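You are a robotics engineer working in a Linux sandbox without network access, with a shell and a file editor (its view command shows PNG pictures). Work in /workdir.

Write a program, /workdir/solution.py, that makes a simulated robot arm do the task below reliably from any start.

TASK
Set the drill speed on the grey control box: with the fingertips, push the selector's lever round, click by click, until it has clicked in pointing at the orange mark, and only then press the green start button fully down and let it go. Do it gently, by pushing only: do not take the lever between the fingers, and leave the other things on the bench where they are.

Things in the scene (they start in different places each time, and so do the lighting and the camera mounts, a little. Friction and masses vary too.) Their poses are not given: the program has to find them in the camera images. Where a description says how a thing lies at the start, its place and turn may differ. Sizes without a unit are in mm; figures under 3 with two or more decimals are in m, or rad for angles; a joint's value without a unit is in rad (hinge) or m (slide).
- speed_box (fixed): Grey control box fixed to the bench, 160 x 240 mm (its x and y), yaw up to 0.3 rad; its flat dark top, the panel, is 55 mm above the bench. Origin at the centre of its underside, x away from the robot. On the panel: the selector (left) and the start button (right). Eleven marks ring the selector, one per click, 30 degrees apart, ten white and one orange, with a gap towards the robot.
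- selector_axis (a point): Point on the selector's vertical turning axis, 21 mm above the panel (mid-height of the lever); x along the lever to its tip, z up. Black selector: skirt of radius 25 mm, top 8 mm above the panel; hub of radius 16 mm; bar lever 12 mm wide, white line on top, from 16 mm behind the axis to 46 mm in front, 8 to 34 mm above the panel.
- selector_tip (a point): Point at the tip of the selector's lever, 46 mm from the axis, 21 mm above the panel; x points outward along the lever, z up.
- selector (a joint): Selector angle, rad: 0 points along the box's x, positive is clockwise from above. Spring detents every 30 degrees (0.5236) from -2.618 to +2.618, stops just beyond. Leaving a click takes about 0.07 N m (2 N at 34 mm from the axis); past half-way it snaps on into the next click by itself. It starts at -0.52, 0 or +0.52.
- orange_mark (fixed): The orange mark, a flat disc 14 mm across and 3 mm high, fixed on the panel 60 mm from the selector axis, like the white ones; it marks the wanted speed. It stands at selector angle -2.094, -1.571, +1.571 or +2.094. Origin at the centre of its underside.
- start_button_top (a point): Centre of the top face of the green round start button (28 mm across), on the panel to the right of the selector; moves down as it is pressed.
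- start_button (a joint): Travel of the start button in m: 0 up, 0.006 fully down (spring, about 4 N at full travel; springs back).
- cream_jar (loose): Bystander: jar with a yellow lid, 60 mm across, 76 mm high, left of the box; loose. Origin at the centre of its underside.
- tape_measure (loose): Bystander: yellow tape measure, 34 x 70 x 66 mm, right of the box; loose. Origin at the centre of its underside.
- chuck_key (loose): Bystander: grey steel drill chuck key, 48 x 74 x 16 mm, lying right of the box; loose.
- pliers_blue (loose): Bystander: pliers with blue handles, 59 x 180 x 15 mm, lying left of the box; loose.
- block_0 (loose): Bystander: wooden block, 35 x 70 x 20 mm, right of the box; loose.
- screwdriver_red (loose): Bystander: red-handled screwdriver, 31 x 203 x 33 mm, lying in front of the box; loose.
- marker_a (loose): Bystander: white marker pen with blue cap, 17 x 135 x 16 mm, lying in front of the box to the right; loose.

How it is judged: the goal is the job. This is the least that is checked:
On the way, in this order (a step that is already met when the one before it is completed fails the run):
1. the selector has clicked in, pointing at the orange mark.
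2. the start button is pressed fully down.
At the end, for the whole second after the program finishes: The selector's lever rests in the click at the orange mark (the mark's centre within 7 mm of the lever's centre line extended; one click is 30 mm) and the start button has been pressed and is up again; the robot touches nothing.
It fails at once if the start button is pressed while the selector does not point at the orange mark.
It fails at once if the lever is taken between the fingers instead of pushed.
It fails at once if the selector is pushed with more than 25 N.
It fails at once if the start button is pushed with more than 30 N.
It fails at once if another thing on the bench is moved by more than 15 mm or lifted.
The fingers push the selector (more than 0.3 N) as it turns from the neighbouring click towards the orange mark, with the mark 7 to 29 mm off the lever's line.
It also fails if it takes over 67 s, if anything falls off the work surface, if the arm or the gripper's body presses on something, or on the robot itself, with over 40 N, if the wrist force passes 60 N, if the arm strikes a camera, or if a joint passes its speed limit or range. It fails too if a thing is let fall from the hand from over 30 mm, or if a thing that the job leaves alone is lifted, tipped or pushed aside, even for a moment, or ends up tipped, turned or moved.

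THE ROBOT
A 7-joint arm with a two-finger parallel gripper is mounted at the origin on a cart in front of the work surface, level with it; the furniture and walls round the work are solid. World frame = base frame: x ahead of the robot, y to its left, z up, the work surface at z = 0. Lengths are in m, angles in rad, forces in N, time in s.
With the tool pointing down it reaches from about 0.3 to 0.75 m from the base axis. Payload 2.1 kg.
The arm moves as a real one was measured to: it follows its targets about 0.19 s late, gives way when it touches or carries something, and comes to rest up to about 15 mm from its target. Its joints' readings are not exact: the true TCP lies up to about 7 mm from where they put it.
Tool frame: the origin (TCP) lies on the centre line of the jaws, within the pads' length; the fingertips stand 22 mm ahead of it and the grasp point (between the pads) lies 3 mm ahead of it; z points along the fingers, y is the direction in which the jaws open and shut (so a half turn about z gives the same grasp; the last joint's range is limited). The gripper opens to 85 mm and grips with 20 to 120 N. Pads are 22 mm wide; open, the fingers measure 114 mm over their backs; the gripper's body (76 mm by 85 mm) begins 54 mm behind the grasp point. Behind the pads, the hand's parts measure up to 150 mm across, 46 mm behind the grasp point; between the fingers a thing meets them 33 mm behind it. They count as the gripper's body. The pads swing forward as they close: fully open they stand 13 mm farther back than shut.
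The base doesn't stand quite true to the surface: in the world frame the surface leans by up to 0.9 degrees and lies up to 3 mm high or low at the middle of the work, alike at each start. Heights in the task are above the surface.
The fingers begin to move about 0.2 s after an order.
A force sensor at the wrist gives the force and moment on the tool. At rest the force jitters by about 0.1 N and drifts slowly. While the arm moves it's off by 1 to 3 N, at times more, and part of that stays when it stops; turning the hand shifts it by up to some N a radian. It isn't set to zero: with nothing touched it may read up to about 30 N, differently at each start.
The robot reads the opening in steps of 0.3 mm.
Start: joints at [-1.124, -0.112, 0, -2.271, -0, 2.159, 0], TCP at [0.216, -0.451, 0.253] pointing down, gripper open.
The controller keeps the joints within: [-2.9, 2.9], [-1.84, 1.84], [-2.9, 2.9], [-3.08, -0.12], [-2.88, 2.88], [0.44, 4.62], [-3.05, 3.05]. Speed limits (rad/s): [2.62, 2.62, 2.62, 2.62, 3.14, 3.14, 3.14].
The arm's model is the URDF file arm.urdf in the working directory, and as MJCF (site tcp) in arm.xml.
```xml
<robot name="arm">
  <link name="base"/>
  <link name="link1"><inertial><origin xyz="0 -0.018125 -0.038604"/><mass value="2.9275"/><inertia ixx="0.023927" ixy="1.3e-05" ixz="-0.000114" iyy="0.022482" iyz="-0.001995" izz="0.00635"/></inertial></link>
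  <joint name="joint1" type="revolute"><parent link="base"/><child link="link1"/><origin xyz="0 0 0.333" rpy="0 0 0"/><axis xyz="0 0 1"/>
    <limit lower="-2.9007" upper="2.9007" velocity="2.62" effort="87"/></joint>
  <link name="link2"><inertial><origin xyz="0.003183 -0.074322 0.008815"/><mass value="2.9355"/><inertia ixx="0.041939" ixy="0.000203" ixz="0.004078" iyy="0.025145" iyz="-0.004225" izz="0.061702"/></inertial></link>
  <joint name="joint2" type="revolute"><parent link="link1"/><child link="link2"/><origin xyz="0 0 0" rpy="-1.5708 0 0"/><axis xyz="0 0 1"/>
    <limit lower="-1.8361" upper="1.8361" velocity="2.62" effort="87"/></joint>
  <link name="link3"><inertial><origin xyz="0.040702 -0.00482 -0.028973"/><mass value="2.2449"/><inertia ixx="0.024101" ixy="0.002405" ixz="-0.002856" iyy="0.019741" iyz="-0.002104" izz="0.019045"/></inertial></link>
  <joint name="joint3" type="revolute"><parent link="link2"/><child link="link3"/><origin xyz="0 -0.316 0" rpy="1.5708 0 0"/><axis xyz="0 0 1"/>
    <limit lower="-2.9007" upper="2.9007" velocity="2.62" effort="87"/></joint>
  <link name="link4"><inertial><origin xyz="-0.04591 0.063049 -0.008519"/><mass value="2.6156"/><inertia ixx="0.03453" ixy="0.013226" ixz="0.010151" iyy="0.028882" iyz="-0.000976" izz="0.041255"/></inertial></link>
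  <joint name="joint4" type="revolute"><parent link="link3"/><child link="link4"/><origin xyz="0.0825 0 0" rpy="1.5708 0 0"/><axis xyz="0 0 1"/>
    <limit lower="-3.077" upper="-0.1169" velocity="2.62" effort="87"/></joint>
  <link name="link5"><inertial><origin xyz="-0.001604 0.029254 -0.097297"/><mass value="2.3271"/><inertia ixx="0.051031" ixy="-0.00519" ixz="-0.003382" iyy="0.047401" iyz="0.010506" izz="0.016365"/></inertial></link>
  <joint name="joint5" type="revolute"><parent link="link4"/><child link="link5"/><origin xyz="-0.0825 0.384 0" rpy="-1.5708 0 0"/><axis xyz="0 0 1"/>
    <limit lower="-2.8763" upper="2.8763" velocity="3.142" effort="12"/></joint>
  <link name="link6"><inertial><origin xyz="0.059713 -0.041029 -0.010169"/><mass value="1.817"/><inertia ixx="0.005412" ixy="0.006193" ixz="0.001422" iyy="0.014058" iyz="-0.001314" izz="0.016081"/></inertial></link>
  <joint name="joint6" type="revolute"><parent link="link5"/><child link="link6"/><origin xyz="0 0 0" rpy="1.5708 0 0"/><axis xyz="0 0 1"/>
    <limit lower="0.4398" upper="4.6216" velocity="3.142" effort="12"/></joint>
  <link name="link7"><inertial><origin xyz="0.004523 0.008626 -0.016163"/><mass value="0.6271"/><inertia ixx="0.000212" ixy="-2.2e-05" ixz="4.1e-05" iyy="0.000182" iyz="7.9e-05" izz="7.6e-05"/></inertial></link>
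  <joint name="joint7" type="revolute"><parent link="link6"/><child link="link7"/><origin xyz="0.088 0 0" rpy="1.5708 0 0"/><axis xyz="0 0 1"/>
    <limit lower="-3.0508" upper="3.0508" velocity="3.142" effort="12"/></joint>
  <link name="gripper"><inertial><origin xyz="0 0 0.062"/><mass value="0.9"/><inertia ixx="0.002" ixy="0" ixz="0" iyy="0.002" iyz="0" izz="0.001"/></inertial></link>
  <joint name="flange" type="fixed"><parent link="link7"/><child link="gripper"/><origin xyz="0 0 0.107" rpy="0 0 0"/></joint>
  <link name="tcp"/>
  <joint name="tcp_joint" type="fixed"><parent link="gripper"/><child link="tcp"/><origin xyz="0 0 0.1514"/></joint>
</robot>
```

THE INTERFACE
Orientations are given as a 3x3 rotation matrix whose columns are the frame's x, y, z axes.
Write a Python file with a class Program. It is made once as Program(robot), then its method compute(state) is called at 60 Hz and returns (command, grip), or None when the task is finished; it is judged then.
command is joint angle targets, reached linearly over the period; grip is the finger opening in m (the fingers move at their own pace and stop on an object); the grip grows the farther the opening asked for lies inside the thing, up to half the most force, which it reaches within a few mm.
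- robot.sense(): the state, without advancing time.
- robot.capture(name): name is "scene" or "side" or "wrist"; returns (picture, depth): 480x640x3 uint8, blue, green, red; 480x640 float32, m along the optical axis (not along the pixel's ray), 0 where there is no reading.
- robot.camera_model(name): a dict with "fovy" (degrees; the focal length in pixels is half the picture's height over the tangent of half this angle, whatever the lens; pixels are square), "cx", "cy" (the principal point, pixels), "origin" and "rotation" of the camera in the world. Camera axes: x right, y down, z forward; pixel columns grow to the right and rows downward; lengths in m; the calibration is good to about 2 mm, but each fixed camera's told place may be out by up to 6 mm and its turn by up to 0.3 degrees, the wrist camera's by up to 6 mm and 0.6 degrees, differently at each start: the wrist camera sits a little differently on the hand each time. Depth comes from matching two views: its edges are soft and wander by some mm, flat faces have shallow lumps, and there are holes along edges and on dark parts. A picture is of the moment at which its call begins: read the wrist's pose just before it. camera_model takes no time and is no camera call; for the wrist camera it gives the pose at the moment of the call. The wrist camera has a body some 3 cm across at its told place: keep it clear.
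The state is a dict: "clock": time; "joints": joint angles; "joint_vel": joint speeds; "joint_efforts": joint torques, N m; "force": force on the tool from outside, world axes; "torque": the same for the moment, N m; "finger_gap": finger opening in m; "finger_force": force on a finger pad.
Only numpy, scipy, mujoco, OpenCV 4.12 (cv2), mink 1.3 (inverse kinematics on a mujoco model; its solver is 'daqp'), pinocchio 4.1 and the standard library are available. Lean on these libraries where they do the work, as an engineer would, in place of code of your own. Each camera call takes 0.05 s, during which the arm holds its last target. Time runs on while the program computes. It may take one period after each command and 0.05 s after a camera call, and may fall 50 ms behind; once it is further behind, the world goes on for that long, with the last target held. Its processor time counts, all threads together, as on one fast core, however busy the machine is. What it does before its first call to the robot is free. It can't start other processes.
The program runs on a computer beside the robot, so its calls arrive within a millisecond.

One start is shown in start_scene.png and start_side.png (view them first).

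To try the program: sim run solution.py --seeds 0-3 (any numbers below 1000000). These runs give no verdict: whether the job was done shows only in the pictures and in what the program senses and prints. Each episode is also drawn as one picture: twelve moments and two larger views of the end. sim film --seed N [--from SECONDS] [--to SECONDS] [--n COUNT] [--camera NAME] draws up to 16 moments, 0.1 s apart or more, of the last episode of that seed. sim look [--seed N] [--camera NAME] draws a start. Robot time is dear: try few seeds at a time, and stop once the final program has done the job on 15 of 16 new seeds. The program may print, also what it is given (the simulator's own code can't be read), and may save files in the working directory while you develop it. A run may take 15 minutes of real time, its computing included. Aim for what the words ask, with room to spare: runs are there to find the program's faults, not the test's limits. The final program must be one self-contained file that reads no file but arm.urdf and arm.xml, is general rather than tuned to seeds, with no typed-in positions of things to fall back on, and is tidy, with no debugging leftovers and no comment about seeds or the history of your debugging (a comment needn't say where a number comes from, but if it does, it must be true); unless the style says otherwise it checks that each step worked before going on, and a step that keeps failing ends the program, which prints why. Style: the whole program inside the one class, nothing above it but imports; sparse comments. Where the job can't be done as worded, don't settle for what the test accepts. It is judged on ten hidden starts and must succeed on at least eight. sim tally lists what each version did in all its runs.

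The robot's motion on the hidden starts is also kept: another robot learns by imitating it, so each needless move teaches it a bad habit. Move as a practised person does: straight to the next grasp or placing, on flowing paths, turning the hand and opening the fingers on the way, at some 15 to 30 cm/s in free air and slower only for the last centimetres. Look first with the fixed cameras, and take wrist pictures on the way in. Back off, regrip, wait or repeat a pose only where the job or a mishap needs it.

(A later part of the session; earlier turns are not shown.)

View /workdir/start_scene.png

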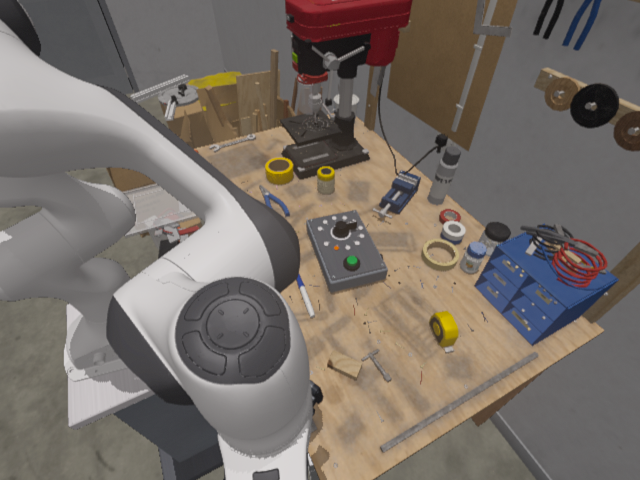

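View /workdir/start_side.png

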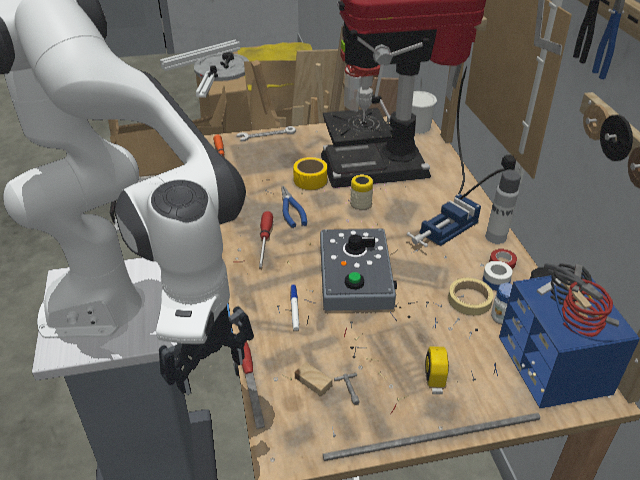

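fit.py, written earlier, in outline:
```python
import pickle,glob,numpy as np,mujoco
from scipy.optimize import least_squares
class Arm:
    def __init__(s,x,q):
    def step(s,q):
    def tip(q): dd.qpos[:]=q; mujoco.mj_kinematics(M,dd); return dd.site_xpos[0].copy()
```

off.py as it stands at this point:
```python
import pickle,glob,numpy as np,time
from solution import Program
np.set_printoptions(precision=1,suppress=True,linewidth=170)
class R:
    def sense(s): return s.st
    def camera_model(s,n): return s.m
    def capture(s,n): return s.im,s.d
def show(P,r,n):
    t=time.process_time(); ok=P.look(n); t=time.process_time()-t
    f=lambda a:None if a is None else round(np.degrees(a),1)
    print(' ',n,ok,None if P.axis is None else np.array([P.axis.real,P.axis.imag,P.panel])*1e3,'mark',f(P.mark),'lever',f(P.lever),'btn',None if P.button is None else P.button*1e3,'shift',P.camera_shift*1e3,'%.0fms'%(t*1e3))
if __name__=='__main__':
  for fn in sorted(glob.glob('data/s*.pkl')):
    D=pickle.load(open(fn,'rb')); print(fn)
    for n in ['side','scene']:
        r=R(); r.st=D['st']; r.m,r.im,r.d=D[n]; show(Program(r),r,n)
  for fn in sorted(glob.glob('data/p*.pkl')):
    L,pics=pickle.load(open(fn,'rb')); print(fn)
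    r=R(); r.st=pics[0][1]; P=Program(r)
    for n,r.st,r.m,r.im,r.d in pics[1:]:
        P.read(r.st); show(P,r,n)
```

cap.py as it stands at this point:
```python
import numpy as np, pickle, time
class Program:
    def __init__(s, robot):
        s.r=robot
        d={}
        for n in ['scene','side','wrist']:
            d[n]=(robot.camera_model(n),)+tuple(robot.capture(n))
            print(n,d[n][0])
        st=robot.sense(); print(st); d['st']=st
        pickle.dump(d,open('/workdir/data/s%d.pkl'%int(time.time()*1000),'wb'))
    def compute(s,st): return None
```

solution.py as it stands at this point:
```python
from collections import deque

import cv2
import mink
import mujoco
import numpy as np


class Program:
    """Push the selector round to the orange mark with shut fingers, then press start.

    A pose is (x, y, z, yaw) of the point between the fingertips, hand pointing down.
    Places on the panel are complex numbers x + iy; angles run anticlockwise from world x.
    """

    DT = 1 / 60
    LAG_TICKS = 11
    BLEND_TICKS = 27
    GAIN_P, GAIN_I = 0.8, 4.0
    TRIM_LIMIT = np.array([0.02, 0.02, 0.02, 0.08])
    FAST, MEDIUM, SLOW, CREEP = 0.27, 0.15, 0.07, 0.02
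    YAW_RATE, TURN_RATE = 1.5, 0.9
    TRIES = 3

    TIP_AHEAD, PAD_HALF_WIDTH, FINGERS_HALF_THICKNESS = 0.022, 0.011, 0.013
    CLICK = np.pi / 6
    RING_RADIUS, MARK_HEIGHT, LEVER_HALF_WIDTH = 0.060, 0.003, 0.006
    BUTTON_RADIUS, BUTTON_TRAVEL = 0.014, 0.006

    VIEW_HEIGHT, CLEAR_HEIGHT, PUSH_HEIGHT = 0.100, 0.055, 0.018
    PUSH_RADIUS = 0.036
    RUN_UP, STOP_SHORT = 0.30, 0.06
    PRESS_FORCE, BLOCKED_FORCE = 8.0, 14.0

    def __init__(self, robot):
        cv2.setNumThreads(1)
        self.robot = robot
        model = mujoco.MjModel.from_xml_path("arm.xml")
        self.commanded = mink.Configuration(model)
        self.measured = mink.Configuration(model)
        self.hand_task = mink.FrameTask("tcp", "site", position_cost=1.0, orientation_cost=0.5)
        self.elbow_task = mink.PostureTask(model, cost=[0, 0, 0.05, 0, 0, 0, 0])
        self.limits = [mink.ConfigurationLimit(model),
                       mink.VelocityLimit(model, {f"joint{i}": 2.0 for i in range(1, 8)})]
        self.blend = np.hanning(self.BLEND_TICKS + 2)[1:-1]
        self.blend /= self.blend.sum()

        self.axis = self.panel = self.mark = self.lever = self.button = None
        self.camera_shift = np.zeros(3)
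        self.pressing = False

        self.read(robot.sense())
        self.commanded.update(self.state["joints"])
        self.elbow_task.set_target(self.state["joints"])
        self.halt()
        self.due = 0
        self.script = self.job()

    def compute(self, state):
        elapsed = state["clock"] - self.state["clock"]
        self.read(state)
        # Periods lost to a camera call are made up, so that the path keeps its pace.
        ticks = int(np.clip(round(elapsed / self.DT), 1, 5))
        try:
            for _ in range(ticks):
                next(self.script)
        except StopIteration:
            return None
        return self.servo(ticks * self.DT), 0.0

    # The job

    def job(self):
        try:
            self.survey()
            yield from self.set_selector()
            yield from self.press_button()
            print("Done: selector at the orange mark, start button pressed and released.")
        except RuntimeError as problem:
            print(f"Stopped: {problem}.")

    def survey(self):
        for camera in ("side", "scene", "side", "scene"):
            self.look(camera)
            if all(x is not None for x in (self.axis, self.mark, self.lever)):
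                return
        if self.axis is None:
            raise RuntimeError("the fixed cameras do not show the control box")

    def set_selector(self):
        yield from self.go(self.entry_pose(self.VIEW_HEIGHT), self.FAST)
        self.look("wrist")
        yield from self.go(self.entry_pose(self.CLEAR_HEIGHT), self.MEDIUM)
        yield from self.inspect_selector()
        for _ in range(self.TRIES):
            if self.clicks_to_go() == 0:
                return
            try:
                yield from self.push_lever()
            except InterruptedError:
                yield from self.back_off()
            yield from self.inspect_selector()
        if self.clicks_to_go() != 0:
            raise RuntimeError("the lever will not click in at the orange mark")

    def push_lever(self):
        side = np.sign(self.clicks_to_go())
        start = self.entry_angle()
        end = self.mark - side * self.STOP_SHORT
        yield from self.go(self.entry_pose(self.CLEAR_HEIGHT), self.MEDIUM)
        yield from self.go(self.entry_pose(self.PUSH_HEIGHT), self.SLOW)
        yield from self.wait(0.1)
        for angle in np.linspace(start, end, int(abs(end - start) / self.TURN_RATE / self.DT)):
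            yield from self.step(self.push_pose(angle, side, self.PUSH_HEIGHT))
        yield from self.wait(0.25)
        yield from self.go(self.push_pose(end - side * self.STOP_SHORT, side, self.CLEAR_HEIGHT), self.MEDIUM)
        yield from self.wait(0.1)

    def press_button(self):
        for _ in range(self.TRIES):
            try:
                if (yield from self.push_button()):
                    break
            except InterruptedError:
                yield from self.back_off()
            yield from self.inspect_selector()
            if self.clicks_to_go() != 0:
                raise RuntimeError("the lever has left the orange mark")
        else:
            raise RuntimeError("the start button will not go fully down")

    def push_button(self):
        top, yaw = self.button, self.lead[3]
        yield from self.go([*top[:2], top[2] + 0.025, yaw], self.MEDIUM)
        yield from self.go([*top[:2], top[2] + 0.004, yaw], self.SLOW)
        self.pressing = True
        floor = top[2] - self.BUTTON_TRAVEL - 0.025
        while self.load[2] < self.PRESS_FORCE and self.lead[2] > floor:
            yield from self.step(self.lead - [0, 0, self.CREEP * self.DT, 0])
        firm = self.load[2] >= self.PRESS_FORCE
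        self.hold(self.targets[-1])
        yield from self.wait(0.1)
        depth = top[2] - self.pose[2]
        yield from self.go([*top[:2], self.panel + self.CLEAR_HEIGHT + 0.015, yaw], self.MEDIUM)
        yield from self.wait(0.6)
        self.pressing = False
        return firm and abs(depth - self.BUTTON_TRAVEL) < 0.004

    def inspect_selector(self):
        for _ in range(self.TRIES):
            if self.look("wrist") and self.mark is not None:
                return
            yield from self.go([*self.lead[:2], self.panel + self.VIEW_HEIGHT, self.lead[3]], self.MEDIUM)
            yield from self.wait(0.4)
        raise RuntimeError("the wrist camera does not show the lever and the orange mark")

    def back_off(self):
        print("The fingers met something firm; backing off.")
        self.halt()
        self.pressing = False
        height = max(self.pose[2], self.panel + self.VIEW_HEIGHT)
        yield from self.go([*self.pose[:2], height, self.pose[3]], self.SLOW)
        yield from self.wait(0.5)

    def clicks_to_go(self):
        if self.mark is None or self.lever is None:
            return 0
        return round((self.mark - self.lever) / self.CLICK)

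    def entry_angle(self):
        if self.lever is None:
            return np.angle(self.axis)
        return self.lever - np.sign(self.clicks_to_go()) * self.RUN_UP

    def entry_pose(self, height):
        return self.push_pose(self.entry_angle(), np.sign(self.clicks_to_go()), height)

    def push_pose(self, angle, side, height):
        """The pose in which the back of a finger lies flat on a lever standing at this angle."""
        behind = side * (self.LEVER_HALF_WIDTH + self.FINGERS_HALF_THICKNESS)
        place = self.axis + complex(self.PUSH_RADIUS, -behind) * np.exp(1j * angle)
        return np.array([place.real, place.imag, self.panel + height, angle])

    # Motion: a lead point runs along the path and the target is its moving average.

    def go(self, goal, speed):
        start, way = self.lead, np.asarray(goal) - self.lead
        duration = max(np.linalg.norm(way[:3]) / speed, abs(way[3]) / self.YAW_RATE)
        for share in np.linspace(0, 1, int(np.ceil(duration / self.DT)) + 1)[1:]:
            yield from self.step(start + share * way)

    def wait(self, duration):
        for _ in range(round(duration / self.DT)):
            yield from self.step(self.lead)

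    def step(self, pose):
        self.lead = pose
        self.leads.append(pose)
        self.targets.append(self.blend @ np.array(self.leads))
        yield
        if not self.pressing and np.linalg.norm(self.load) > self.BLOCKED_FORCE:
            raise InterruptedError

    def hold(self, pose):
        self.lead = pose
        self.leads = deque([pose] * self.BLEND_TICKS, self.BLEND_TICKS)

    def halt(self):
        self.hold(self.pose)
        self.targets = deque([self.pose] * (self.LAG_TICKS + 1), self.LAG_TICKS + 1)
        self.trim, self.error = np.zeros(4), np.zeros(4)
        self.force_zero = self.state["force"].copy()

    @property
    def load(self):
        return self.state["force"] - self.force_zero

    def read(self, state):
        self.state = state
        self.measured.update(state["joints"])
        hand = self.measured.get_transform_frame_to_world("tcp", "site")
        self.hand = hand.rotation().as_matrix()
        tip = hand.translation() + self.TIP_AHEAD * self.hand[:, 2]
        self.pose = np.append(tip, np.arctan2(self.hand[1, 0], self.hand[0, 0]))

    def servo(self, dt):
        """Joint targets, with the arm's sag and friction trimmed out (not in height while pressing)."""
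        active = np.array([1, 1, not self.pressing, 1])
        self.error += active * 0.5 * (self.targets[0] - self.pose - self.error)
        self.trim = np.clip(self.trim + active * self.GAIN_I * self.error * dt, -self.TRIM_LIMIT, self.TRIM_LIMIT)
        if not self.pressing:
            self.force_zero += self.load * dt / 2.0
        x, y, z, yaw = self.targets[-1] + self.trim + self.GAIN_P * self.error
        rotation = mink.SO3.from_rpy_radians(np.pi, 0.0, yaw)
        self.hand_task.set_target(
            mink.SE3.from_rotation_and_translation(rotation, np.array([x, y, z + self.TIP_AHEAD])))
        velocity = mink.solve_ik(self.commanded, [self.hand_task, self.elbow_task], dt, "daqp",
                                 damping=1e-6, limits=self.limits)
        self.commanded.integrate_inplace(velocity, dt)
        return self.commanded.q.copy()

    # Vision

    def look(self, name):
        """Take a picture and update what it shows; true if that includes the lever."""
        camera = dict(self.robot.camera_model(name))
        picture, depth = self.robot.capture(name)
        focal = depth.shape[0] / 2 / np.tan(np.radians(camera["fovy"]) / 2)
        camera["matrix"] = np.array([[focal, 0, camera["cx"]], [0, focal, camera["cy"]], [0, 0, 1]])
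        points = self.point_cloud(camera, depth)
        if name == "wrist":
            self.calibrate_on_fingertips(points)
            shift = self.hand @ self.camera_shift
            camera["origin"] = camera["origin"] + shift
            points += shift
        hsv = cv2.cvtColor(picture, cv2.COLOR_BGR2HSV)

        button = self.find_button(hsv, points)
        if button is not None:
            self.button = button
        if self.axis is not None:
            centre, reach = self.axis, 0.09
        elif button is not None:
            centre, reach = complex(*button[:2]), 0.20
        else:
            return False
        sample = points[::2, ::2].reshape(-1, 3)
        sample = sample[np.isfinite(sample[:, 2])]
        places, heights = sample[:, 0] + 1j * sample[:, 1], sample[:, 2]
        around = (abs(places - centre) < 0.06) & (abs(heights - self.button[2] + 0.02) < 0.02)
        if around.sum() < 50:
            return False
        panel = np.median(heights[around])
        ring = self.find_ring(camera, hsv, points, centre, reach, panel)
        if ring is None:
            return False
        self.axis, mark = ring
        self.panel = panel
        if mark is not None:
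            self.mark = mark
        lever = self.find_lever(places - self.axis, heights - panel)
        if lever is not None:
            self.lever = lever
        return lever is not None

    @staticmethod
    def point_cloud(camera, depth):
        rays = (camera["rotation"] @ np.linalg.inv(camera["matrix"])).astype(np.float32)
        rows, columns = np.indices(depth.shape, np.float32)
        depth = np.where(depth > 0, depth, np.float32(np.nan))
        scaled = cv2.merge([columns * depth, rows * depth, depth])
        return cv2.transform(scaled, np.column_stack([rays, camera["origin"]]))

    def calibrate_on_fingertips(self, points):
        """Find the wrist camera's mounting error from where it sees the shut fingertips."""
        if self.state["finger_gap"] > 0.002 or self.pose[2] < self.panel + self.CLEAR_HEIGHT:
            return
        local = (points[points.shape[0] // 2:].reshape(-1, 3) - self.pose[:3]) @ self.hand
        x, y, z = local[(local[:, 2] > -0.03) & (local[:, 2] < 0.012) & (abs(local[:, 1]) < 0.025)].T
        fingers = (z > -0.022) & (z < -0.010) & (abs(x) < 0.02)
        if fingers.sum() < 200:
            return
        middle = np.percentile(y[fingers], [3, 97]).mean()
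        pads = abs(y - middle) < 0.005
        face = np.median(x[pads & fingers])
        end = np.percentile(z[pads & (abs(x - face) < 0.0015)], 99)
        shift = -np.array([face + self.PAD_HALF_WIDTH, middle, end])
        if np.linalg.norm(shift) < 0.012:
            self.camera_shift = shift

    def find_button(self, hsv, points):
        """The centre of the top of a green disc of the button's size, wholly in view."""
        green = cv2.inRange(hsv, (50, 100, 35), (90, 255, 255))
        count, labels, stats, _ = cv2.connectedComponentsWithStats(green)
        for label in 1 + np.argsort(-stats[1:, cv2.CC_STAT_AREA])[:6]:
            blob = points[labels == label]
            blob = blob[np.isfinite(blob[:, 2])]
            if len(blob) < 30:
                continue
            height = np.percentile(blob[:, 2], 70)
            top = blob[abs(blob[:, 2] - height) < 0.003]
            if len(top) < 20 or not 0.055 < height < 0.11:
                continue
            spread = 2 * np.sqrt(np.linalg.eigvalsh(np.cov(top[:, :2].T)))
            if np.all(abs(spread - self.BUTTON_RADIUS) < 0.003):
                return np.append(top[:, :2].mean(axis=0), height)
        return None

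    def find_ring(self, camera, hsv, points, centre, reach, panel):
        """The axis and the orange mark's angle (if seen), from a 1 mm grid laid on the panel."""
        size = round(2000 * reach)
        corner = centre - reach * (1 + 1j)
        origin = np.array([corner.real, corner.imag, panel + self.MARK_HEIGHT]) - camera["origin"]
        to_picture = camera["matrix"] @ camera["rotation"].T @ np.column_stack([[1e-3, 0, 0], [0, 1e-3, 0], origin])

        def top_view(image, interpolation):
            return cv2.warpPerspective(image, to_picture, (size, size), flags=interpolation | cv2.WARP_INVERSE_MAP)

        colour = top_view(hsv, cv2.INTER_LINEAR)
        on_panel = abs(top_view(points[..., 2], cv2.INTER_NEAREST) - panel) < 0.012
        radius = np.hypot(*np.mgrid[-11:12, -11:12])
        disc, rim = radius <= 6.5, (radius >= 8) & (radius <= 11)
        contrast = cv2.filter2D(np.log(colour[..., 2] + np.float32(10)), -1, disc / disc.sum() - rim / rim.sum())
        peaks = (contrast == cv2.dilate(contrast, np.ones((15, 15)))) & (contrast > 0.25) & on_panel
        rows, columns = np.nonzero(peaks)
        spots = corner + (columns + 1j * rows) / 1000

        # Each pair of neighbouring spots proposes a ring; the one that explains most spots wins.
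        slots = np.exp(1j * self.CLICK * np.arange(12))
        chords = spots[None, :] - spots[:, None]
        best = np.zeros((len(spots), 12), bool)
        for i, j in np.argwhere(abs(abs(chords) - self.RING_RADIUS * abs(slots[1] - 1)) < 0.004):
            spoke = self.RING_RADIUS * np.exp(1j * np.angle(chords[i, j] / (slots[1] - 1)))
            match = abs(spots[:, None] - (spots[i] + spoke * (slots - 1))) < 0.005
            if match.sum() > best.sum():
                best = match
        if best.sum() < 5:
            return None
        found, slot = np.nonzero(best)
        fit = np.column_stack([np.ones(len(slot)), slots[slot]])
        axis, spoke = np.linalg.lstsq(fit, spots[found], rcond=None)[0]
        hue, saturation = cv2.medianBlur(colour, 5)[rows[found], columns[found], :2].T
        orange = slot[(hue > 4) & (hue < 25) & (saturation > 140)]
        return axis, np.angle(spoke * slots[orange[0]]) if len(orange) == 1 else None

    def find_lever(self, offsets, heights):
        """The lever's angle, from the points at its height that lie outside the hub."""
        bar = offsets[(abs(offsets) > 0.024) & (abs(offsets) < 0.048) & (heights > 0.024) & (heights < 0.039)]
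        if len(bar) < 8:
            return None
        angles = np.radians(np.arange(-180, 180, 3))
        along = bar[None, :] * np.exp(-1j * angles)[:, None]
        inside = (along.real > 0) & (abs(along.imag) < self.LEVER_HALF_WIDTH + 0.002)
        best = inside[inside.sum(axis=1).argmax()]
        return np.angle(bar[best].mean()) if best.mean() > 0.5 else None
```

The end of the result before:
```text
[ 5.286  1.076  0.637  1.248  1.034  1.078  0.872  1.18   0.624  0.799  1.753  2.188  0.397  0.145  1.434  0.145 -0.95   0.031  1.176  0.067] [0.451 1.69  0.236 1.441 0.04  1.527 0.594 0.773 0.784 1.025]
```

```bash
cd /workdir; python - <<'E'
s=open('solution.py').read()
s=s.replace("""    LAG_TICKS = 11
""","""    DELAY_TICKS, LAG_SMOOTHING = 6, 0.09
""")
s=s.replace("deque([self.pose] * (self.LAG_TICKS + 1), self.LAG_TICKS + 1)","deque([self.pose] * (self.DELAY_TICKS + 1), self.DELAY_TICKS + 1)\n        self.expected = self.pose")
s=s.replace("""np.array(self.leads))
""","""np.array(self.leads))
        self.expected = self.expected + (self.targets[0] - self.expected) * self.DT / (self.DT + self.LAG_SMOOTHING)
""")
s=s.replace("(self.targets[0] - self.pose - self.error)","(self.expected - self.pose - self.error)")
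open('solution.py','w').write(s)
E
cat > sur.py <<'E'
import numpy as np,itertools
from fit import Arm
from solution import Program
X=np.load('arm.npy'); q0=np.array([-1.124,-0.112,0,-2.271,0,2.159,0])
class R:
    def sense(s): return dict(clock=0,joints=q0,force=np.zeros(3),finger_gap=0)
def run(kw,axis,lever,mark,btn):
    class P(Program):
        def look(s,n): return True
        def job(s):
            s.ph=0
            yield from s.go(s.entry_pose(s.VIEW_HEIGHT),s.FAST)
            yield from s.go(s.entry_pose(s.CLEAR_HEIGHT),s.MEDIUM); s.ph=1
            yield from s.push_lever(); s.ph=2
            yield from s.go([*btn[:2],btn[2]+.025,s.lead[3]],s.MEDIUM)
            yield from s.go([*btn[:2],btn[2]+.004,s.lead[3]],s.SLOW)
            yield from s.go([*btn[:2],btn[2]-.006,s.lead[3]],s.CREEP)
    for k,v in kw.items(): setattr(P,k,v)
    p=P(R()); p.axis,p.lever,p.mark,p.button,p.panel=axis,lever,mark,np.array(btn),.055
    A=Arm(X,q0); q=q0; o=[]; t=0
    while 1:
        c=p.compute(dict(clock=t,joints=q,force=np.zeros(3),finger_gap=0))
        if c is None: break
        o.append(np.r_[p.ph,p.pose,p.expected]); q=A.step(c[0]); t+=1/60
    o=np.array(o); e=(o[:,1:4]-o[:,5:8])*1e3; lo=(o[:,0]==1)&(o[:,3]<.055+.04)
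    d=np.linalg.norm(e[lo,:2],axis=1)
    v=np.diff(o[:,1:4],axis=0)*60; ve=np.diff(o[:,5:8],axis=0)*60
    return [d.max(),d.mean(),d[:15].max(),e[lo,2].min(),e[lo,2].max(),np.linalg.norm(e[-1,:2]),abs(e[o[:,0]==2,2]).max(),np.sqrt(((v-ve)**2).sum(1).mean())*1e3]
C=[(.575-.075j,-.58,-1.86,[.535,-.183,.077]),(.522-.018j,.26,2.36,[.542,-.132,.077]),(.49-.07j,.55,-1.52,[.485,-.195,.077])]
if __name__=='__main__':
  np.set_printoptions(precision=1,suppress=True)
  print('xymax xymean entry zmin zmax btn z2 vrms')
  for (d,l),kp,ki in itertools.product([(11,0),(6,.09),(7,.05),(9,.03)],[0,.3,.6],[1.5,2.5,3.5]):
    r=np.array([run(dict(DELAY_TICKS=d,LAG_SMOOTHING=l,GAIN_P=kp,GAIN_I=ki),*c) for c in C]); print(d,l,kp,ki,r.mean(0))
  print(np.array([run(dict(DELAY_TICKS=11,LAG_SMOOTHING=0,GAIN_P=.8,GAIN_I=4),*c) for c in C]))
E
OMP_NUM_THREADS=1 python sur.py
```

```text
xymax xymean entry zmin zmax btn z2 vrms
11 0 0 1.5 [ 6.8  3.4  6.4 -4.6  0.1 11.   8.8 25.4]
11 0 0 2.5 [ 7.5  3.   7.4 -4.5  1.2 10.8  8.8 28.4]
11 0 0 3.5 [ 6.9  3.   5.1 -4.2  2.2  8.1  7.6 32.6]
11 0 0.3 1.5 [ 5.7  2.9  4.8 -4.3  0.9  9.2  8.2 25.9]
11 0 0.3 2.5 [ 5.5  2.3  5.2 -4.3  1.1  7.9  7.9 28.5]
11 0 0.3 3.5 [ 5.9  2.4  4.8 -4.5  2.2  5.1  7.7 32.5]
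11 0 0.6 1.5 [ 5.2  2.5  3.1 -4.   2.4  6.6  7.9 28.9]
11 0 0.6 2.5 [ 4.7  2.1  4.  -4.3  2.7  6.2  7.6 32.1]
11 0 0.6 3.5 [ 4.7  2.1  4.  -4.7  3.5  5.5  7.8 36.6]
6 0.09 0 1.5 [ 5.7  3.1  4.7 -5.1  0.1 10.7  7.9 27.4]
6 0.09 0 2.5 [ 6.3  2.9  5.3 -5.7  1.2 10.1  7.9 30.9]
6 0.09 0 3.5 [ 6.7  3.2  4.2 -6.   2.1  6.2  7.2 35.5]
6 0.09 0.3 1.5 [ 5.5  2.6  3.2 -4.4  0.9  8.9  7.4 27.8]
6 0.09 0.3 2.5 [ 5.   2.3  4.  -4.8  1.2  7.6  7.1 30.9]
6 0.09 0.3 3.5 [ 5.6  2.6  4.3 -5.4  2.5  4.9  7.3 35.5]
6 0.09 0.6 1.5 [ 5.   2.3  2.2 -4.1  2.3  6.6  7.  30.7]
6 0.09 0.6 2.5 [ 4.4  2.1  3.4 -4.6  2.8  6.2  6.4 34.2]
6 0.09 0.6 3.5 [ 4.5  2.1  3.9 -5.2  3.8  6.   7.1 39.3]
7 0.05 0 1.5 [ 9.2  3.8  9.2 -4.7 -0.2 11.9  9.6 30.1]
7 0.05 0 2.5 [ 8.8  3.3  8.7 -4.8  1.  11.4  9.3 34.2]
7 0.05 0 3.5 [ 6.9  3.5  5.9 -6.1  2.4  7.9  8.3 39.5]
7 0.05 0.3 1.5 [ 6.6  3.3  6.2 -4.2  0.4  9.5  9.2 30.6]
7 0.05 0.3 2.5 [ 6.3  2.5  6.  -5.   0.6  7.7  8.8 34. ]
7 0.05 0.3 3.5 [ 6.   2.7  5.  -6.   2.2  4.8  8.9 39.4]
7 0.05 0.6 1.5 [ 5.7  2.9  3.8 -4.6  2.4  6.8  9.  34. ]
7 0.05 0.6 2.5 [ 5.   2.3  4.4 -5.1  2.8  6.6  8.3 38. ]
7 0.05 0.6 3.5 [ 5.1  2.2  4.3 -6.   3.9  5.8  9.2 43.5]
9 0.03 0 1.5 [ 7.1  3.5  6.8 -4.5 -0.  11.1  8.8 26.3]
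9 0.03 0 2.5 [ 7.6  3.1  7.4 -4.5  1.1 10.9  8.8 29.6]
9 0.03 0 3.5 [ 6.9  3.1  5.1 -4.7  2.2  8.   7.5 34. ]
9 0.03 0.3 1.5 [ 5.8  2.9  5.  -4.3  0.8  9.2  8.3 26.8]
9 0.03 0.3 2.5 [ 5.6  2.3  5.2 -4.3  0.9  7.9  7.9 29.6]
9 0.03 0.3 3.5 [ 5.8  2.5  4.7 -4.8  2.2  5.   7.8 33.9]
9 0.03 0.6 1.5 [ 5.3  2.5  3.2 -4.1  2.3  6.6  7.9 29.7]
9 0.03 0.6 2.5 [ 4.7  2.1  4.  -4.4  2.6  6.3  7.5 33. ]
9 0.03 0.6 3.5 [ 4.7  2.1  4.1 -4.9  3.5  5.6  7.9 37.8]
[[ 9.8  3.5  9.8 -5.   3.8  3.1  9.4 54.4]
 [ 7.2  2.8  5.7 -8.8  7.8  7.2  7.6 51.1]
 [ 5.8  2.9  3.2 -5.1  3.5  8.4 10.1 47.2]]
```

```bash
cd /workdir; python - <<'E'
import re
s=open('solution.py').read()
a=s.index("    DELAY_TICKS"); b=s.index("    FAST,")
s=s[:a]+"""    BLEND_TICKS, DELAY_TICKS = 27, 7
    TRIM_GAIN, TRIM_LIMIT = 2.0, 0.04

    # The arm's springs, dampers and friction, fitted to a logged free-air move.
    JOINT_STIFFNESS = np.array([43, 32, 54, 27, 38, 27, 11])
    JOINT_DAMPING = np.array([4.1, 6.2, 5.2, 5.2, 3.1, 2.1, 1.0])
    JOINT_FRICTION = np.array([0.8, 1.1, 0.6, 0.7, 0.5, 1.8, 0.35])
    HAND_STIFFNESS = np.repeat([480, 19], 3)
    HAND_DAMPING = np.repeat([40, 2.2], 3)

"""+s[b:]
s=s.replace("self.commanded","self.planned").replace("""        self.planned.update(self.state["joints"])
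        self.elbow""","        self.elbow")
a=s.index("    def step("); b=s.index("    # Vision")
s=s[:a]+'''    def step(self, pose):
        self.lead = pose
        self.leads.append(pose)
        self.target = self.blend @ np.array(self.leads)
        x, y, z, yaw = self.target
        self.hand_task.set_target(mink.SE3.from_rotation_and_translation(
            mink.SO3.from_rpy_radians(np.pi, 0.0, yaw), np.array([x, y, z + self.TIP_AHEAD])))
        velocity = mink.solve_ik(self.planned, [self.hand_task, self.elbow_task], self.DT, "daqp",
                                 damping=1e-6, limits=self.limits)
        self.planned.integrate_inplace(velocity, self.DT)
        self.plan.append(self.planned.q)
        yield
        if not self.pressing and np.linalg.norm(self.load) > self.BLOCKED_FORCE:
            raise InterruptedError

    def hold(self, pose):
        self.lead = self.target = pose
        self.leads = deque([pose] * self.BLEND_TICKS, self.BLEND_TICKS)

    def halt(self):
        self.hold(self.pose)
        self.planned.update(self.state["joints"])
        self.plan = deque([self.planned.q] * (self.DELAY_TICKS + 1), self.DELAY_TICKS + 1)
        self.trim = np.zeros(7)
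        self.force_zero = self.state["force"].copy()

    @property
    def load(self):
        return self.state["force"] - self.force_zero

    def read(self, state):
        self.state = state
        self.measured.update(state["joints"])
        hand = self.measured.get_transform_frame_to_world("tcp", "site")
        self.hand = hand.rotation().as_matrix()
        tip = hand.translation() + self.TIP_AHEAD * self.hand[:, 2]
        self.pose = np.append(tip, np.arctan2(self.hand[1, 0], self.hand[0, 0]))

    def servo(self, dt):
        """Joint targets, led ahead of the plan by as much as the soft arm would fall behind."""
        if not self.pressing:
            self.trim += self.TRIM_GAIN * (self.plan[0] - self.state["joints"]) * dt
            self.trim = np.clip(self.trim, -self.TRIM_LIMIT, self.TRIM_LIMIT)
            self.force_zero += self.load * dt / 2.0
        earliest, earlier, joints = self.plan[-5], self.plan[-3], self.plan[-1]
        velocity = (joints - earlier) / (2 * self.DT)
        acceleration = (joints - 2 * earlier + earliest) / (2 * self.DT) ** 2
        jacobian = self.planned.get_frame_jacobian("gripper", "body")
        stiffness = np.diag(self.JOINT_STIFFNESS) + jacobian.T * self.HAND_STIFFNESS @ jacobian
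        damping = np.diag(self.JOINT_DAMPING) + jacobian.T * self.HAND_DAMPING @ jacobian
        torque = (self.planned.get_inertia_matrix() @ acceleration + damping @ velocity
                  + self.JOINT_FRICTION * np.tanh(velocity / 0.01))
        return joints + self.trim + np.linalg.solve(stiffness, torque)

'''+s[b:]
s=s.replace("self.hold(self.targets[-1])","self.hold(self.target)")
open('solution.py','w').write(s)
s=open('sur.py').read()
s=s.replace("p.expected","ex(p)").replace("def run(","""import mujoco
from fit import M
dd=mujoco.MjData(M)
def ex(p):
    dd.qpos[:]=p.plan[0]; mujoco.mj_kinematics(M,dd); return np.r_[dd.site_xpos[0]+.022*dd.site_xmat[0].reshape(3,3)[:,2],0]
def run(""")
s=s[:s.index("  for (d,l)")]+"""  for d,ki in itertools.product([5,6,7,8],[0,1,2,3]):
    r=np.array([run(dict(DELAY_TICKS=d,TRIM_GAIN=ki),*c) for c in C]); print(d,ki,r.mean(0))
"""
open('sur.py','w').write(s)
E
OMP_NUM_THREADS=1 python sur.py; python - <<'E'
import mink,inspect;print(inspect.getsource(mink.Configuration.get_inertia_matrix),inspect.getsource(mink.Configuration.update))
E
```

```text
xymax xymean entry zmin zmax btn z2 vrms
5 0 [ 4.4  3.1  2.6 -9.3 -3.1  2.3 10.3 14.4]
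5 1 [ 5.6  1.8  5.6 -3.7  0.7  1.7  4.7 15.6]
5 2 [ 4.3  1.7  3.8 -3.6  0.7  2.3  4.7 16.5]
5 3 [ 3.9  1.8  1.8 -3.8  1.1  1.9  5.  18.3]
6 0 [ 4.4  2.9  2.6 -7.6 -4.2  2.3  8.2 11. ]
6 1 [ 2.6  1.2  1.7 -2.   0.9  0.6  3.  11.8]
6 2 [ 3.6  1.6  1.9 -2.   0.8  0.8  3.  12.8]
6 3 [ 4.   1.6  1.6 -2.1  1.   1.2  3.  13.8]
7 0 [ 4.4  2.8  2.6 -6.8 -4.8  2.3  6.5 10.2]
7 1 [ 3.   1.4  2.6 -0.7  1.4  0.8  2.  10.9]
7 2 [ 3.3  1.4  2.7 -0.9  1.3  1.5  2.  12. ]
7 3 [ 3.3  1.4  2.2 -1.1  1.7  2.   2.1 13.1]
8 0 [ 4.4  2.8  2.6 -8.1 -4.8  2.3  7.  12.6]
8 1 [ 6.7  2.1  6.7 -0.1  2.5  2.1  2.9 13.8]
8 2 [ 5.2  1.6  5.2 -1.   2.1  3.1  2.9 15.1]
8 3 [ 3.9  1.6  3.  -1.3  2.4  3.4  2.9 16.8]
    def get_inertia_matrix(self) -> np.ndarray:
        r"""Return the joint-space inertia matrix at the current configuration.

        Returns:
            The joint-space inertia matrix :math:`M(\mathbf{q})`.
        """
        # Run the composite rigid body inertia (CRB) algorithm to populate the joint
        # space inertia matrix data.M, then densify its symmetric CSR format.
        mujoco.mj_makeM(self.model, self.data)
        M = np.empty((self.nv, self.nv), dtype=np.float64)
        mujoco.mj_fullM(self.model, self.data, M)
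        return M
     def update(self, q: np.ndarray | None = None) -> None:
        """Run forward kinematics.

        Args:
            q: Optional configuration vector to override internal `data.qpos` with.
        """
        if q is not None:
            self.data.qpos = q
        # The minimal function call required to get updated frame transforms is
        # mj_kinematics. An extra call to mj_comPos is required for updated Jacobians.
        mujoco.mj_kinematics(self.model, self.data)
        mujoco.mj_comPos(self.model, self.data)
        if self.model.neq > 0:
            mujoco.mj_makeConstraint(self.model, self.data)
```

```bash
cd /workdir; python - <<'E'
s=open('solution.py').read()
def rep(a,b):
    global s
    assert a in s,a
    s=s.replace(a,b)
rep("2.0, 0.04","1.5, 0.04")
rep("0.27, 0.15, 0.07, 0.02","0.27, 0.17, 0.07, 0.025")
rep("    CLICK = np.pi / 6\n","    TIP_UNSEEN = 0.003  # how much farther the pads reach than the depth picture shows\n    CLICK, IN_CLICK = np.pi / 6, 0.14\n")
rep("self.pressing = False\n\n        self.read","self.in_contact = False\n\n        self.read")
rep("        self.due = 0\n","        self.force_zero = self.state[\"force\"].copy()\n")
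rep("""        self.trim = np.zeros(7)
        self.force_zero = self.state["force"].copy()
""","        self.trim = np.zeros(7)\n")
a=s.index("    def job("); b=s.index("    def push_pose")
s=s[:a]+'''    def job(self):
        try:
            self.survey()
            yield from self.approach()
            yield from self.set_selector()
            yield from self.start_drill()
            print("Done: selector at the orange mark, start button pressed and released.")
        except InterruptedError:
            yield from self.back_off()
            print("Stopped: the way to the selector is blocked.")
        except RuntimeError as problem:
            yield from self.wait(0.5)
            print(f"Stopped: {problem}.")

    def survey(self):
        for camera in ("side", "scene", "side", "scene"):
            self.look(camera)
            if self.mark is not None and self.lever is not None:
                return
        if self.axis is None:
            raise RuntimeError("the fixed cameras do not show the control box")

    def approach(self):
        yield from self.go(self.entry_pose(self.VIEW_HEIGHT), self.FAST)
        self.look("wrist")
        yield from self.go(self.entry_pose(self.CLEAR_HEIGHT), self.MEDIUM)
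        yield from self.inspect_selector()

    def set_selector(self):
        for _ in range(self.TRIES):
            try:
                yield from self.push_lever()
            except InterruptedError:
                yield from self.back_off()
            yield from self.inspect_selector()
            if self.turn_direction() == 0:
                return
        raise RuntimeError("the lever will not click in at the orange mark")

    def push_lever(self):
        side = self.turn_direction()
        if side == 0:
            return
        start, end = self.entry_angle(), self.mark - side * self.STOP_SHORT
        yield from self.go(self.entry_pose(self.CLEAR_HEIGHT), self.MEDIUM)
        yield from self.go(self.entry_pose(self.PUSH_HEIGHT), self.SLOW)
        for angle in np.linspace(start, end, int(abs(end - start) / self.TURN_RATE / self.DT)):
            yield from self.step(self.push_pose(angle, side, self.PUSH_HEIGHT))
        yield from self.wait(0.2)
        yield from self.go(self.push_pose(end - side * self.STOP_SHORT, side, self.CLEAR_HEIGHT), self.MEDIUM)
        yield from self.wait(0.15)

    def start_drill(self):
        for _ in range(self.TRIES):
            try:
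                if (yield from self.press_button()):
                    return
            except InterruptedError:
                yield from self.back_off()
                yield from self.inspect_selector()
                yield from self.set_selector()
        raise RuntimeError("the start button will not go fully down and come up again")

    def press_button(self):
        """True if the button met its stop and now stands a full stroke above it."""
        (x, y, top), yaw = self.button, self.lead[3]
        yield from self.go([x, y, self.panel + self.CLEAR_HEIGHT, yaw], self.MEDIUM)
        yield from self.go([x, y, top + 0.002, yaw], self.SLOW)
        self.in_contact = True
        while self.load[2] < self.PRESS_FORCE and self.lead[2] > top - 0.035:
            yield from self.step(self.lead - [0, 0, self.CREEP * self.DT, 0])
        firm = self.load[2] >= self.PRESS_FORCE
        self.hold(self.target)
        yield from self.wait(0.1)
        bottom = self.pose[2]
        yield from self.go([x, y, top + 0.045, yaw], self.MEDIUM)
        yield from self.wait(0.6)
        self.in_contact = False
        self.look("wrist")
        return firm and abs(self.button[2] - bottom - self.BUTTON_TRAVEL) < 0.004

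    def inspect_selector(self):
        for _ in range(self.TRIES):
            if self.look("wrist") and self.mark is not None:
                return
            yield from self.go(self.entry_pose(self.VIEW_HEIGHT), self.MEDIUM)
            yield from self.wait(0.4)
        raise RuntimeError("the wrist camera does not show the lever and the orange mark")

    def back_off(self):
        print("The fingers met something firm; backing off.")
        self.halt()
        self.in_contact = True
        height = max(self.pose[2], self.panel + self.VIEW_HEIGHT)
        yield from self.go([*self.pose[:2], height, self.pose[3]], self.SLOW)
        yield from self.wait(0.6)
        self.force_zero = self.state["force"].copy()
        self.in_contact = False

    def turn_direction(self):
        if self.mark is None or self.lever is None or abs(self.mark - self.lever) < self.IN_CLICK:
            return 0
        return np.sign(self.mark - self.lever)

    def entry_angle(self):
        if self.lever is None:
            return np.angle(self.axis)
        return self.lever - self.turn_direction() * self.RUN_UP

    def entry_pose(self, height):
        return self.push_pose(self.entry_angle(), self.turn_direction(), height)

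'''+s[b:]
s=s.replace("self.pressing","self.in_contact")
a=s.index("        button = self.find_button("); b=s.index("    @staticmethod")
s=s[:a]+'''        button = self.find_button(hsv, points)
        if button is not None:
            self.button = button
        if self.axis is not None:
            centre, reach = self.axis, 0.09
        elif button is not None:
            centre, reach = complex(*button[:2]), 0.20
        else:
            return False
        sample = points.reshape(-1, 3)[::3 if name == "wrist" else 1]
        sample = sample[abs(sample[:, 2] - self.button[2]) < 0.04]
        sample = sample[np.any(abs((sample - self.pose[:3]) @ self.hand) > [0.015, 0.017, 0.04], axis=1)
                        | (sample[:, 2] < self.pose[2] - 0.003)]
        places, heights = sample[:, 0] + 1j * sample[:, 1], sample[:, 2]
        around = (abs(places - centre) < 0.06) & (heights < self.button[2] - 0.008)
        if around.sum() < 50:
            return False
        panel = np.median(heights[around])
        ring = self.find_ring(camera, hsv, points, centre, reach, panel)
        if ring is None:
            return False
        axis, mark = ring
        if button is None and self.pose[2] > panel + self.CLEAR_HEIGHT:
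            self.button = self.button + [(axis - self.axis).real, (axis - self.axis).imag, panel - self.panel]
        self.axis, self.panel = axis, panel
        if mark is not None:
            self.mark = mark
        lever = self.find_lever(places - axis, heights - panel)
        if lever is not None:
            self.lever = lever
        return lever is not None

'''+s[b:]
rep('''        sample = sample[np.any(abs((sample - self.pose[:3]) @ self.hand) > [0.015, 0.017, 0.04], axis=1)
                        | (sample[:, 2] < self.pose[2] - 0.003)]
''','''        fingers = np.all((sample - self.pose[:3]) @ self.hand * [[[1]], [[-1]]] < [[[0.015, 0.017, 0.003]], [[0.015, 0.017, 1]]])
''')
rep('''        fingers = np.all((sample - self.pose[:3]) @ self.hand * [[[1]], [[-1]]] < [[[0.015, 0.017, 0.003]], [[0.015, 0.017, 1]]])
''','''        x, y, z = ((sample - self.pose[:3]) @ self.hand).T
        sample = sample[(abs(x) > 0.015) | (abs(y) > 0.017) | (z > 0.003)]  # not the fingers
''')
rep("if button is None and self.pose[2] > panel + self.CLEAR_HEIGHT:","if button is None:")
rep('''        face = np.median(x[pads & fingers])
        end = np.percentile(z[pads & (abs(x - face) < 0.0015)], 99)
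''','''        if (pads & fingers).sum() < 50:
            return
        face = np.percentile(x[pads & fingers], 50, method="nearest")
        end = np.percentile(z[pads & (abs(x - face) < 0.0015)], 99) + self.TIP_UNSEEN
''')
rep('''        bar = offsets[(abs(offsets) > 0.024) & (abs(offsets) < 0.048) & (heights > 0.024) & (heights < 0.039)]
        if len(bar) < 8:
            return None
''','''        near = (abs(offsets) > 0.024) & (abs(offsets) < 0.048) & (heights > 0.022) & (heights < 0.039)
        if near.sum() < 12:
            return None
        bar = offsets[near & (heights > np.median(heights[near]) - 0.002)]
''')
rep("count, labels, stats, _","_, labels, stats, _")
open('solution.py','w').write(s)
s=open('mkdbg.sh').read()
s=s.replace("tgt=s.targets[0]","tgt=s.T[max(-8,-len(s.T))],cmd=o").replace("s.pressing","s.in_contact").replace("s.log=[];","s.log=[]; s.T=[];").replace("    def compute(s,st):","    def step(s,p):\n        yield from super().step(p); s.T.append(s.target)\n    def compute(s,st):").replace("o=super().compute(st)","o=super().compute(st); s.T=s.T or [s.target]")
s=s.replace("xy err %.1f; other peak %.1f'%(","xy err %.1f; other peak %.1f; bottom over panel %.1f'%(").replace("for l in N)))","for l in N),(k['pose'][2]-k['panel'])*1e3))")
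open('mkdbg.sh','w').write(s)
E
OMP_NUM_THREADS=1 python off.py; sh mkdbg.sh; sim run dbg.py --seeds 0-3
```

```text
data/s1799223886659.pkl
  side True [493.8 -76.1  49. ] mark -87.1 lever 30.3 btn [ 487.9 -197.4   65.3] shift [0. 0. 0.] 29ms
  scene True [490.4 -75.   51.7] mark -87.1 lever 32.0 btn [ 484.2 -195.2   71.7] shift [0. 0. 0.] 24ms
data/s1799223886674.pkl
  side True [574.5 -68.2  56.1] mark -106.5 lever -43.7 btn [ 529.5 -180.6   76.2] shift [0. 0. 0.] 23ms
  scene True [577.3 -68.7  58.9] mark -106.8 lever -39.0 btn [ 530.7 -182.9   79.9] shift [0. 0. 0.] 20ms
data/s1799223886882.pkl
  side True [524.7 -15.5  53.2] mark 135.3 lever 8.0 btn [ 547.1 -136.    70.7] shift [0. 0. 0.] 22ms
  scene True [525.9  -8.9  51.3] mark 135.8 lever 7.3 btn [ 545.4 -128.    74.2] shift [0. 0. 0.] 23ms
data/s1799223887850.pkl
  side True [507.3 -55.8  52.9] mark None lever -56.3 btn [ 470.7 -173.7   72.3] shift [0. 0. 0.] 23ms
  scene True [500.3 -61.7  53.5] mark 76.1 lever -49.1 btn [ 461.6 -174.4   76.3] shift [0. 0. 0.] 22ms
data/p1799223984321.pkl
  scene True [525.8  -9.2  51.5] mark 135.8 lever 4.0 btn [ 545.2 -127.5   74.8] shift [0. 0. 0.] 17ms
  side True [524.3 -16.8  54.4] mark 135.2 lever 11.7 btn [ 544.9 -137.5   72. ] shift [0. 0. 0.] 10ms
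  wrist True [518.6 -20.6  54.1] mark 134.9 lever 15.6 btn [ 538.3 -134.4   76.6] shift [-3.  -3.2  2.4] 13ms
  wrist True [522.6 -19.5  58. ] mark 135.5 lever 17.6 btn [ 542.5 -133.2   80.7] shift [-2.8 -3.6  2.5] 16ms
  wrist True [522.7 -17.7  58.4] mark 135.4 lever 17.2 btn [ 543.  -131.2   81.3] shift [-2.7 -3.7  1.9] 18ms
  wrist True [522.1 -17.4  58.8] mark 135.1 lever 17.0 btn [ 542.4 -131.    81.7] shift [-2.9 -3.7  1.1] 16ms
  wrist True [521.2 -16.5  58. ] mark 135.1 lever 13.4 btn [ 541.5 -130.1   80.9] shift [-2.9 -3.7  1.1] 14ms
  side False [524.8 -17.   53.9] mark 135.0 lever 13.4 btn [ 544.3 -136.6   76.1] shift [-2.9 -3.7  1.1] 9ms
  scene True [525.1 -11.3  53.5] mark 135.6 lever 11.1 btn [ 544.7 -130.8   75.7] shift [-2.9 -3.7  1.1] 10ms
  wrist True [521.5 -18.3  58. ] mark 135.6 lever 14.6 btn [ 541.  -137.9   80.2] shift [-2.9 -3.7  1.1] 12ms
data/p1799223984903.pkl
  scene True [577.4 -68.7  58.8] mark -106.7 lever -42.2 btn [ 529.6 -182.2   79.5] shift [0. 0. 0.] 24ms
  side True [573.  -72.3  60.2] mark -106.7 lever -29.2 btn [ 531.  -181.5   77.4] shift [0. 0. 0.] 11ms
  wrist True [574.6 -75.8  52.1] mark -106.3 lever -32.9 btn [ 530.  -184.9   75. ] shift [-3.7  2.4  3.5] 17ms
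  wrist True [578.1 -76.5  58.8] mark -106.9 lever -35.0 btn [ 533.9 -184.4   81.8] shift [-3.8  2.5  2.5] 16ms
  wrist False [578.5 -74.6  58.9] mark -106.5 lever -35.0 btn [ 534.7 -182.1   81.9] shift [-3.7  2.4  2.3] 18ms
  wrist True [577.4 -73.6  57.9] mark -106.7 lever -29.3 btn [ 533.6 -181.    80.9] shift [-3.9  2.3  2.2] 15ms
  wrist True [576.8 -74.1  56.9] mark -106.7 lever -30.6 btn [ 533.  -181.5   79.9] shift [-3.9  2.3  2.2] 16ms
  side False [572.3 -72.1  60.1] mark -106.1 lever -30.6 btn [ 530.8 -177.3   76.1] shift [-3.9  2.3  2.2] 10ms
  scene False [572.3 -72.1  60.1] mark -106.1 lever -30.6 btn [ 529.8 -181.5   79.5] shift [-3.9  2.3  2.2] 8ms
  wrist True [577.4 -73.2  56.9] mark -106.1 lever -31.7 btn [ 534.9 -182.6   76.4] shift [-3.9  2.3  2.2] 15ms
seed 0: ran (9.57 s)
  peaks (forces smoothed over 0.04 s; joint_speed as a share of its limit): {'wrist_N': 9.63, 'joint_speed': 0.28}
  printed:
    0.00 side True [574.3 -68.5  56.5] mark -106.6 lever -41.1 btn [ 531.1 -179.5   75.4] shift [0. 0. 0.] h 174
    2.08 wrist True [577.4 -75.5  57.8] mark -106.3 lever -32.4 btn [ 533.5 -183.7   81.1] shift [-3.8  2.2  2.1] h 114
    2.35 wrist True [577.5 -76.   58.9] mark -106.8 lever -29.4 btn [ 534.4 -183.3   82.2] shift [-3.8  2.3  2.5] h 101
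    5.28 wrist True [578.6 -73.2  58.4] mark -106.8 lever -112.0 btn [ 535.5 -180.5   81.7] shift [-3.8  2.3  2.5] h 31
    8.22 wrist True [576.2 -73.1  57.4] mark -106.0 lever -105.5 btn [ 534.5 -181.7   80. ] shift [-3.8  2.2  1.9] h 73
    Done: selector at the orange mark, start button pressed and released.
    press: peak 12.1 N, depth 7.4, xy err 1.5; other peak 5.2; bottom over panel 15.9
    /workdir/data/r1799224493658.pkl
seed 1: ran (10.5 s)
  peaks (forces smoothed over 0.04 s; joint_speed as a share of its limit): {'wrist_N': 10.23, 'joint_speed': 0.29}
  printed:
    0.00 side True [524.3 -17.   54.5] mark 135.4 lever 13.9 btn [ 545.8 -139.    73.5] shift [0. 0. 0.] h 176
    2.02 wrist True [521.4 -18.2  56.9] mark 135.4 lever 14.5 btn [ 542.9 -140.2   76. ] shift [-2.9 -3.7  2. ] h 110
    2.28 wrist True [522.1 -18.3  57.4] mark 135.4 lever 15.9 btn [ 541.9 -132.5   80.2] shift [-2.8 -3.7  2.3] h 101
    6.02 wrist True [522.9 -15.9  57.9] mark 135.4 lever 141.9 btn [ 542.6 -130.1   80.7] shift [-2.8 -3.7  2.3] h 31
    9.15 wrist False [522.9 -15.9  57.9] mark 135.4 lever 141.9 btn [ 543.4 -133.4   79.1] shift [-2.8 -3.6  2.3] h 68
    Done: selector at the orange mark, start button pressed and released.
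    press: peak 12.8 N, depth 6.0, xy err 6.4; other peak 3.9; bottom over panel 16.8
    /workdir/data/r1799224495191.pkl
seed 2: ran (10.37 s)
  peaks (forces smoothed over 0.04 s; joint_speed as a share of its limit): {'wrist_N': 10.91, 'joint_speed': 0.28}
  printed:
    0.00 side True [506.6 -58.   55.1] mark None lever -52.9 btn [ 469.9 -171.9   75.9] shift [0. 0. 0.] h 175
    0.00 scene True [499.3 -63.7  56.2] mark 75.9 lever -44.2 btn [ 461.5 -175.    74.7] shift [0. 0. 0.] h 174
    1.72 wrist True [503.2 -71.9  56.5] mark 75.4 lever -49.0 btn [ 462.4 -182.8   78.1] shift [-5.   1.1  0.1] h 113
    2.00 wrist True [502.5 -72.5  57.4] mark 75.3 lever -46.1 btn [ 462.7 -181.7   79.1] shift [-5.   1.6 -0.3] h 99
    5.77 wrist True [503.3 -71.8  58.4] mark 75.3 lever 81.1 btn [ 463.6 -181.    80. ] shift [-5.   1.6 -0.3] h 30
    9.02 wrist False [503.3 -71.8  58.4] mark 75.3 lever 81.1 btn [ 462.3 -184.2   79.3] shift [-5.   1.  -0.8] h 70
    Done: selector at the orange mark, start button pressed and released.
    press: peak 13.0 N, depth 6.6, xy err 1.4; other peak 7.6; bottom over panel 15.1
    /workdir/data/r1799224497746.pkl
seed 3: ran (10.17 s)
  peaks (forces smoothed over 0.04 s; joint_speed as a share of its limit): {'wrist_N': 10.41, 'joint_speed': 0.28}
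  printed:
    0.00 side False None mark None lever None btn None shift [0. 0. 0.] h None
    0.00 scene True [490.3 -75.1  51.9] mark -87.3 lever 28.7 btn [ 484.2 -194.7   72.8] shift [0. 0. 0.] h 179
    1.93 wrist False [488.6 -82.5  56.9] mark -87.7 lever 28.7 btn [ 482.9 -198.    79.5] shift [-0.1  0.2  3.8] h 108
    2.18 wrist True [489.4 -81.4  58. ] mark -87.7 lever 34.6 btn [ 483.8 -197.6   80.4] shift [-0.2  0.3  3.4] h 96
    6.02 wrist True [490.3 -80.4  57.4] mark -87.7 lever -93.5 btn [ 484.8 -196.6   79.8] shift [-0.2  0.3  3.4] h 30
    8.82 wrist True [488.5 -81.6  56. ] mark -87.7 lever -87.9 btn [ 483.9 -196.4   78.5] shift [-0.1  0.1  3.8] h 71
    Done: selector at the orange mark, start button pressed and released.
    press: peak 11.8 N, depth 6.1, xy err 2.3; other peak 5.0; bottom over panel 16.2
    /workdir/data/r1799224496982.pkl
seed 0 drawn, picture: /workdir/pics/film_12_0.png
seed 1 drawn, picture: /workdir/pics/film_12_1.png
seed 2 drawn, picture: /workdir/pics/film_12_2.png
seed 3 drawn, picture: /workdir/pics/film_12_3.png
4 run
```

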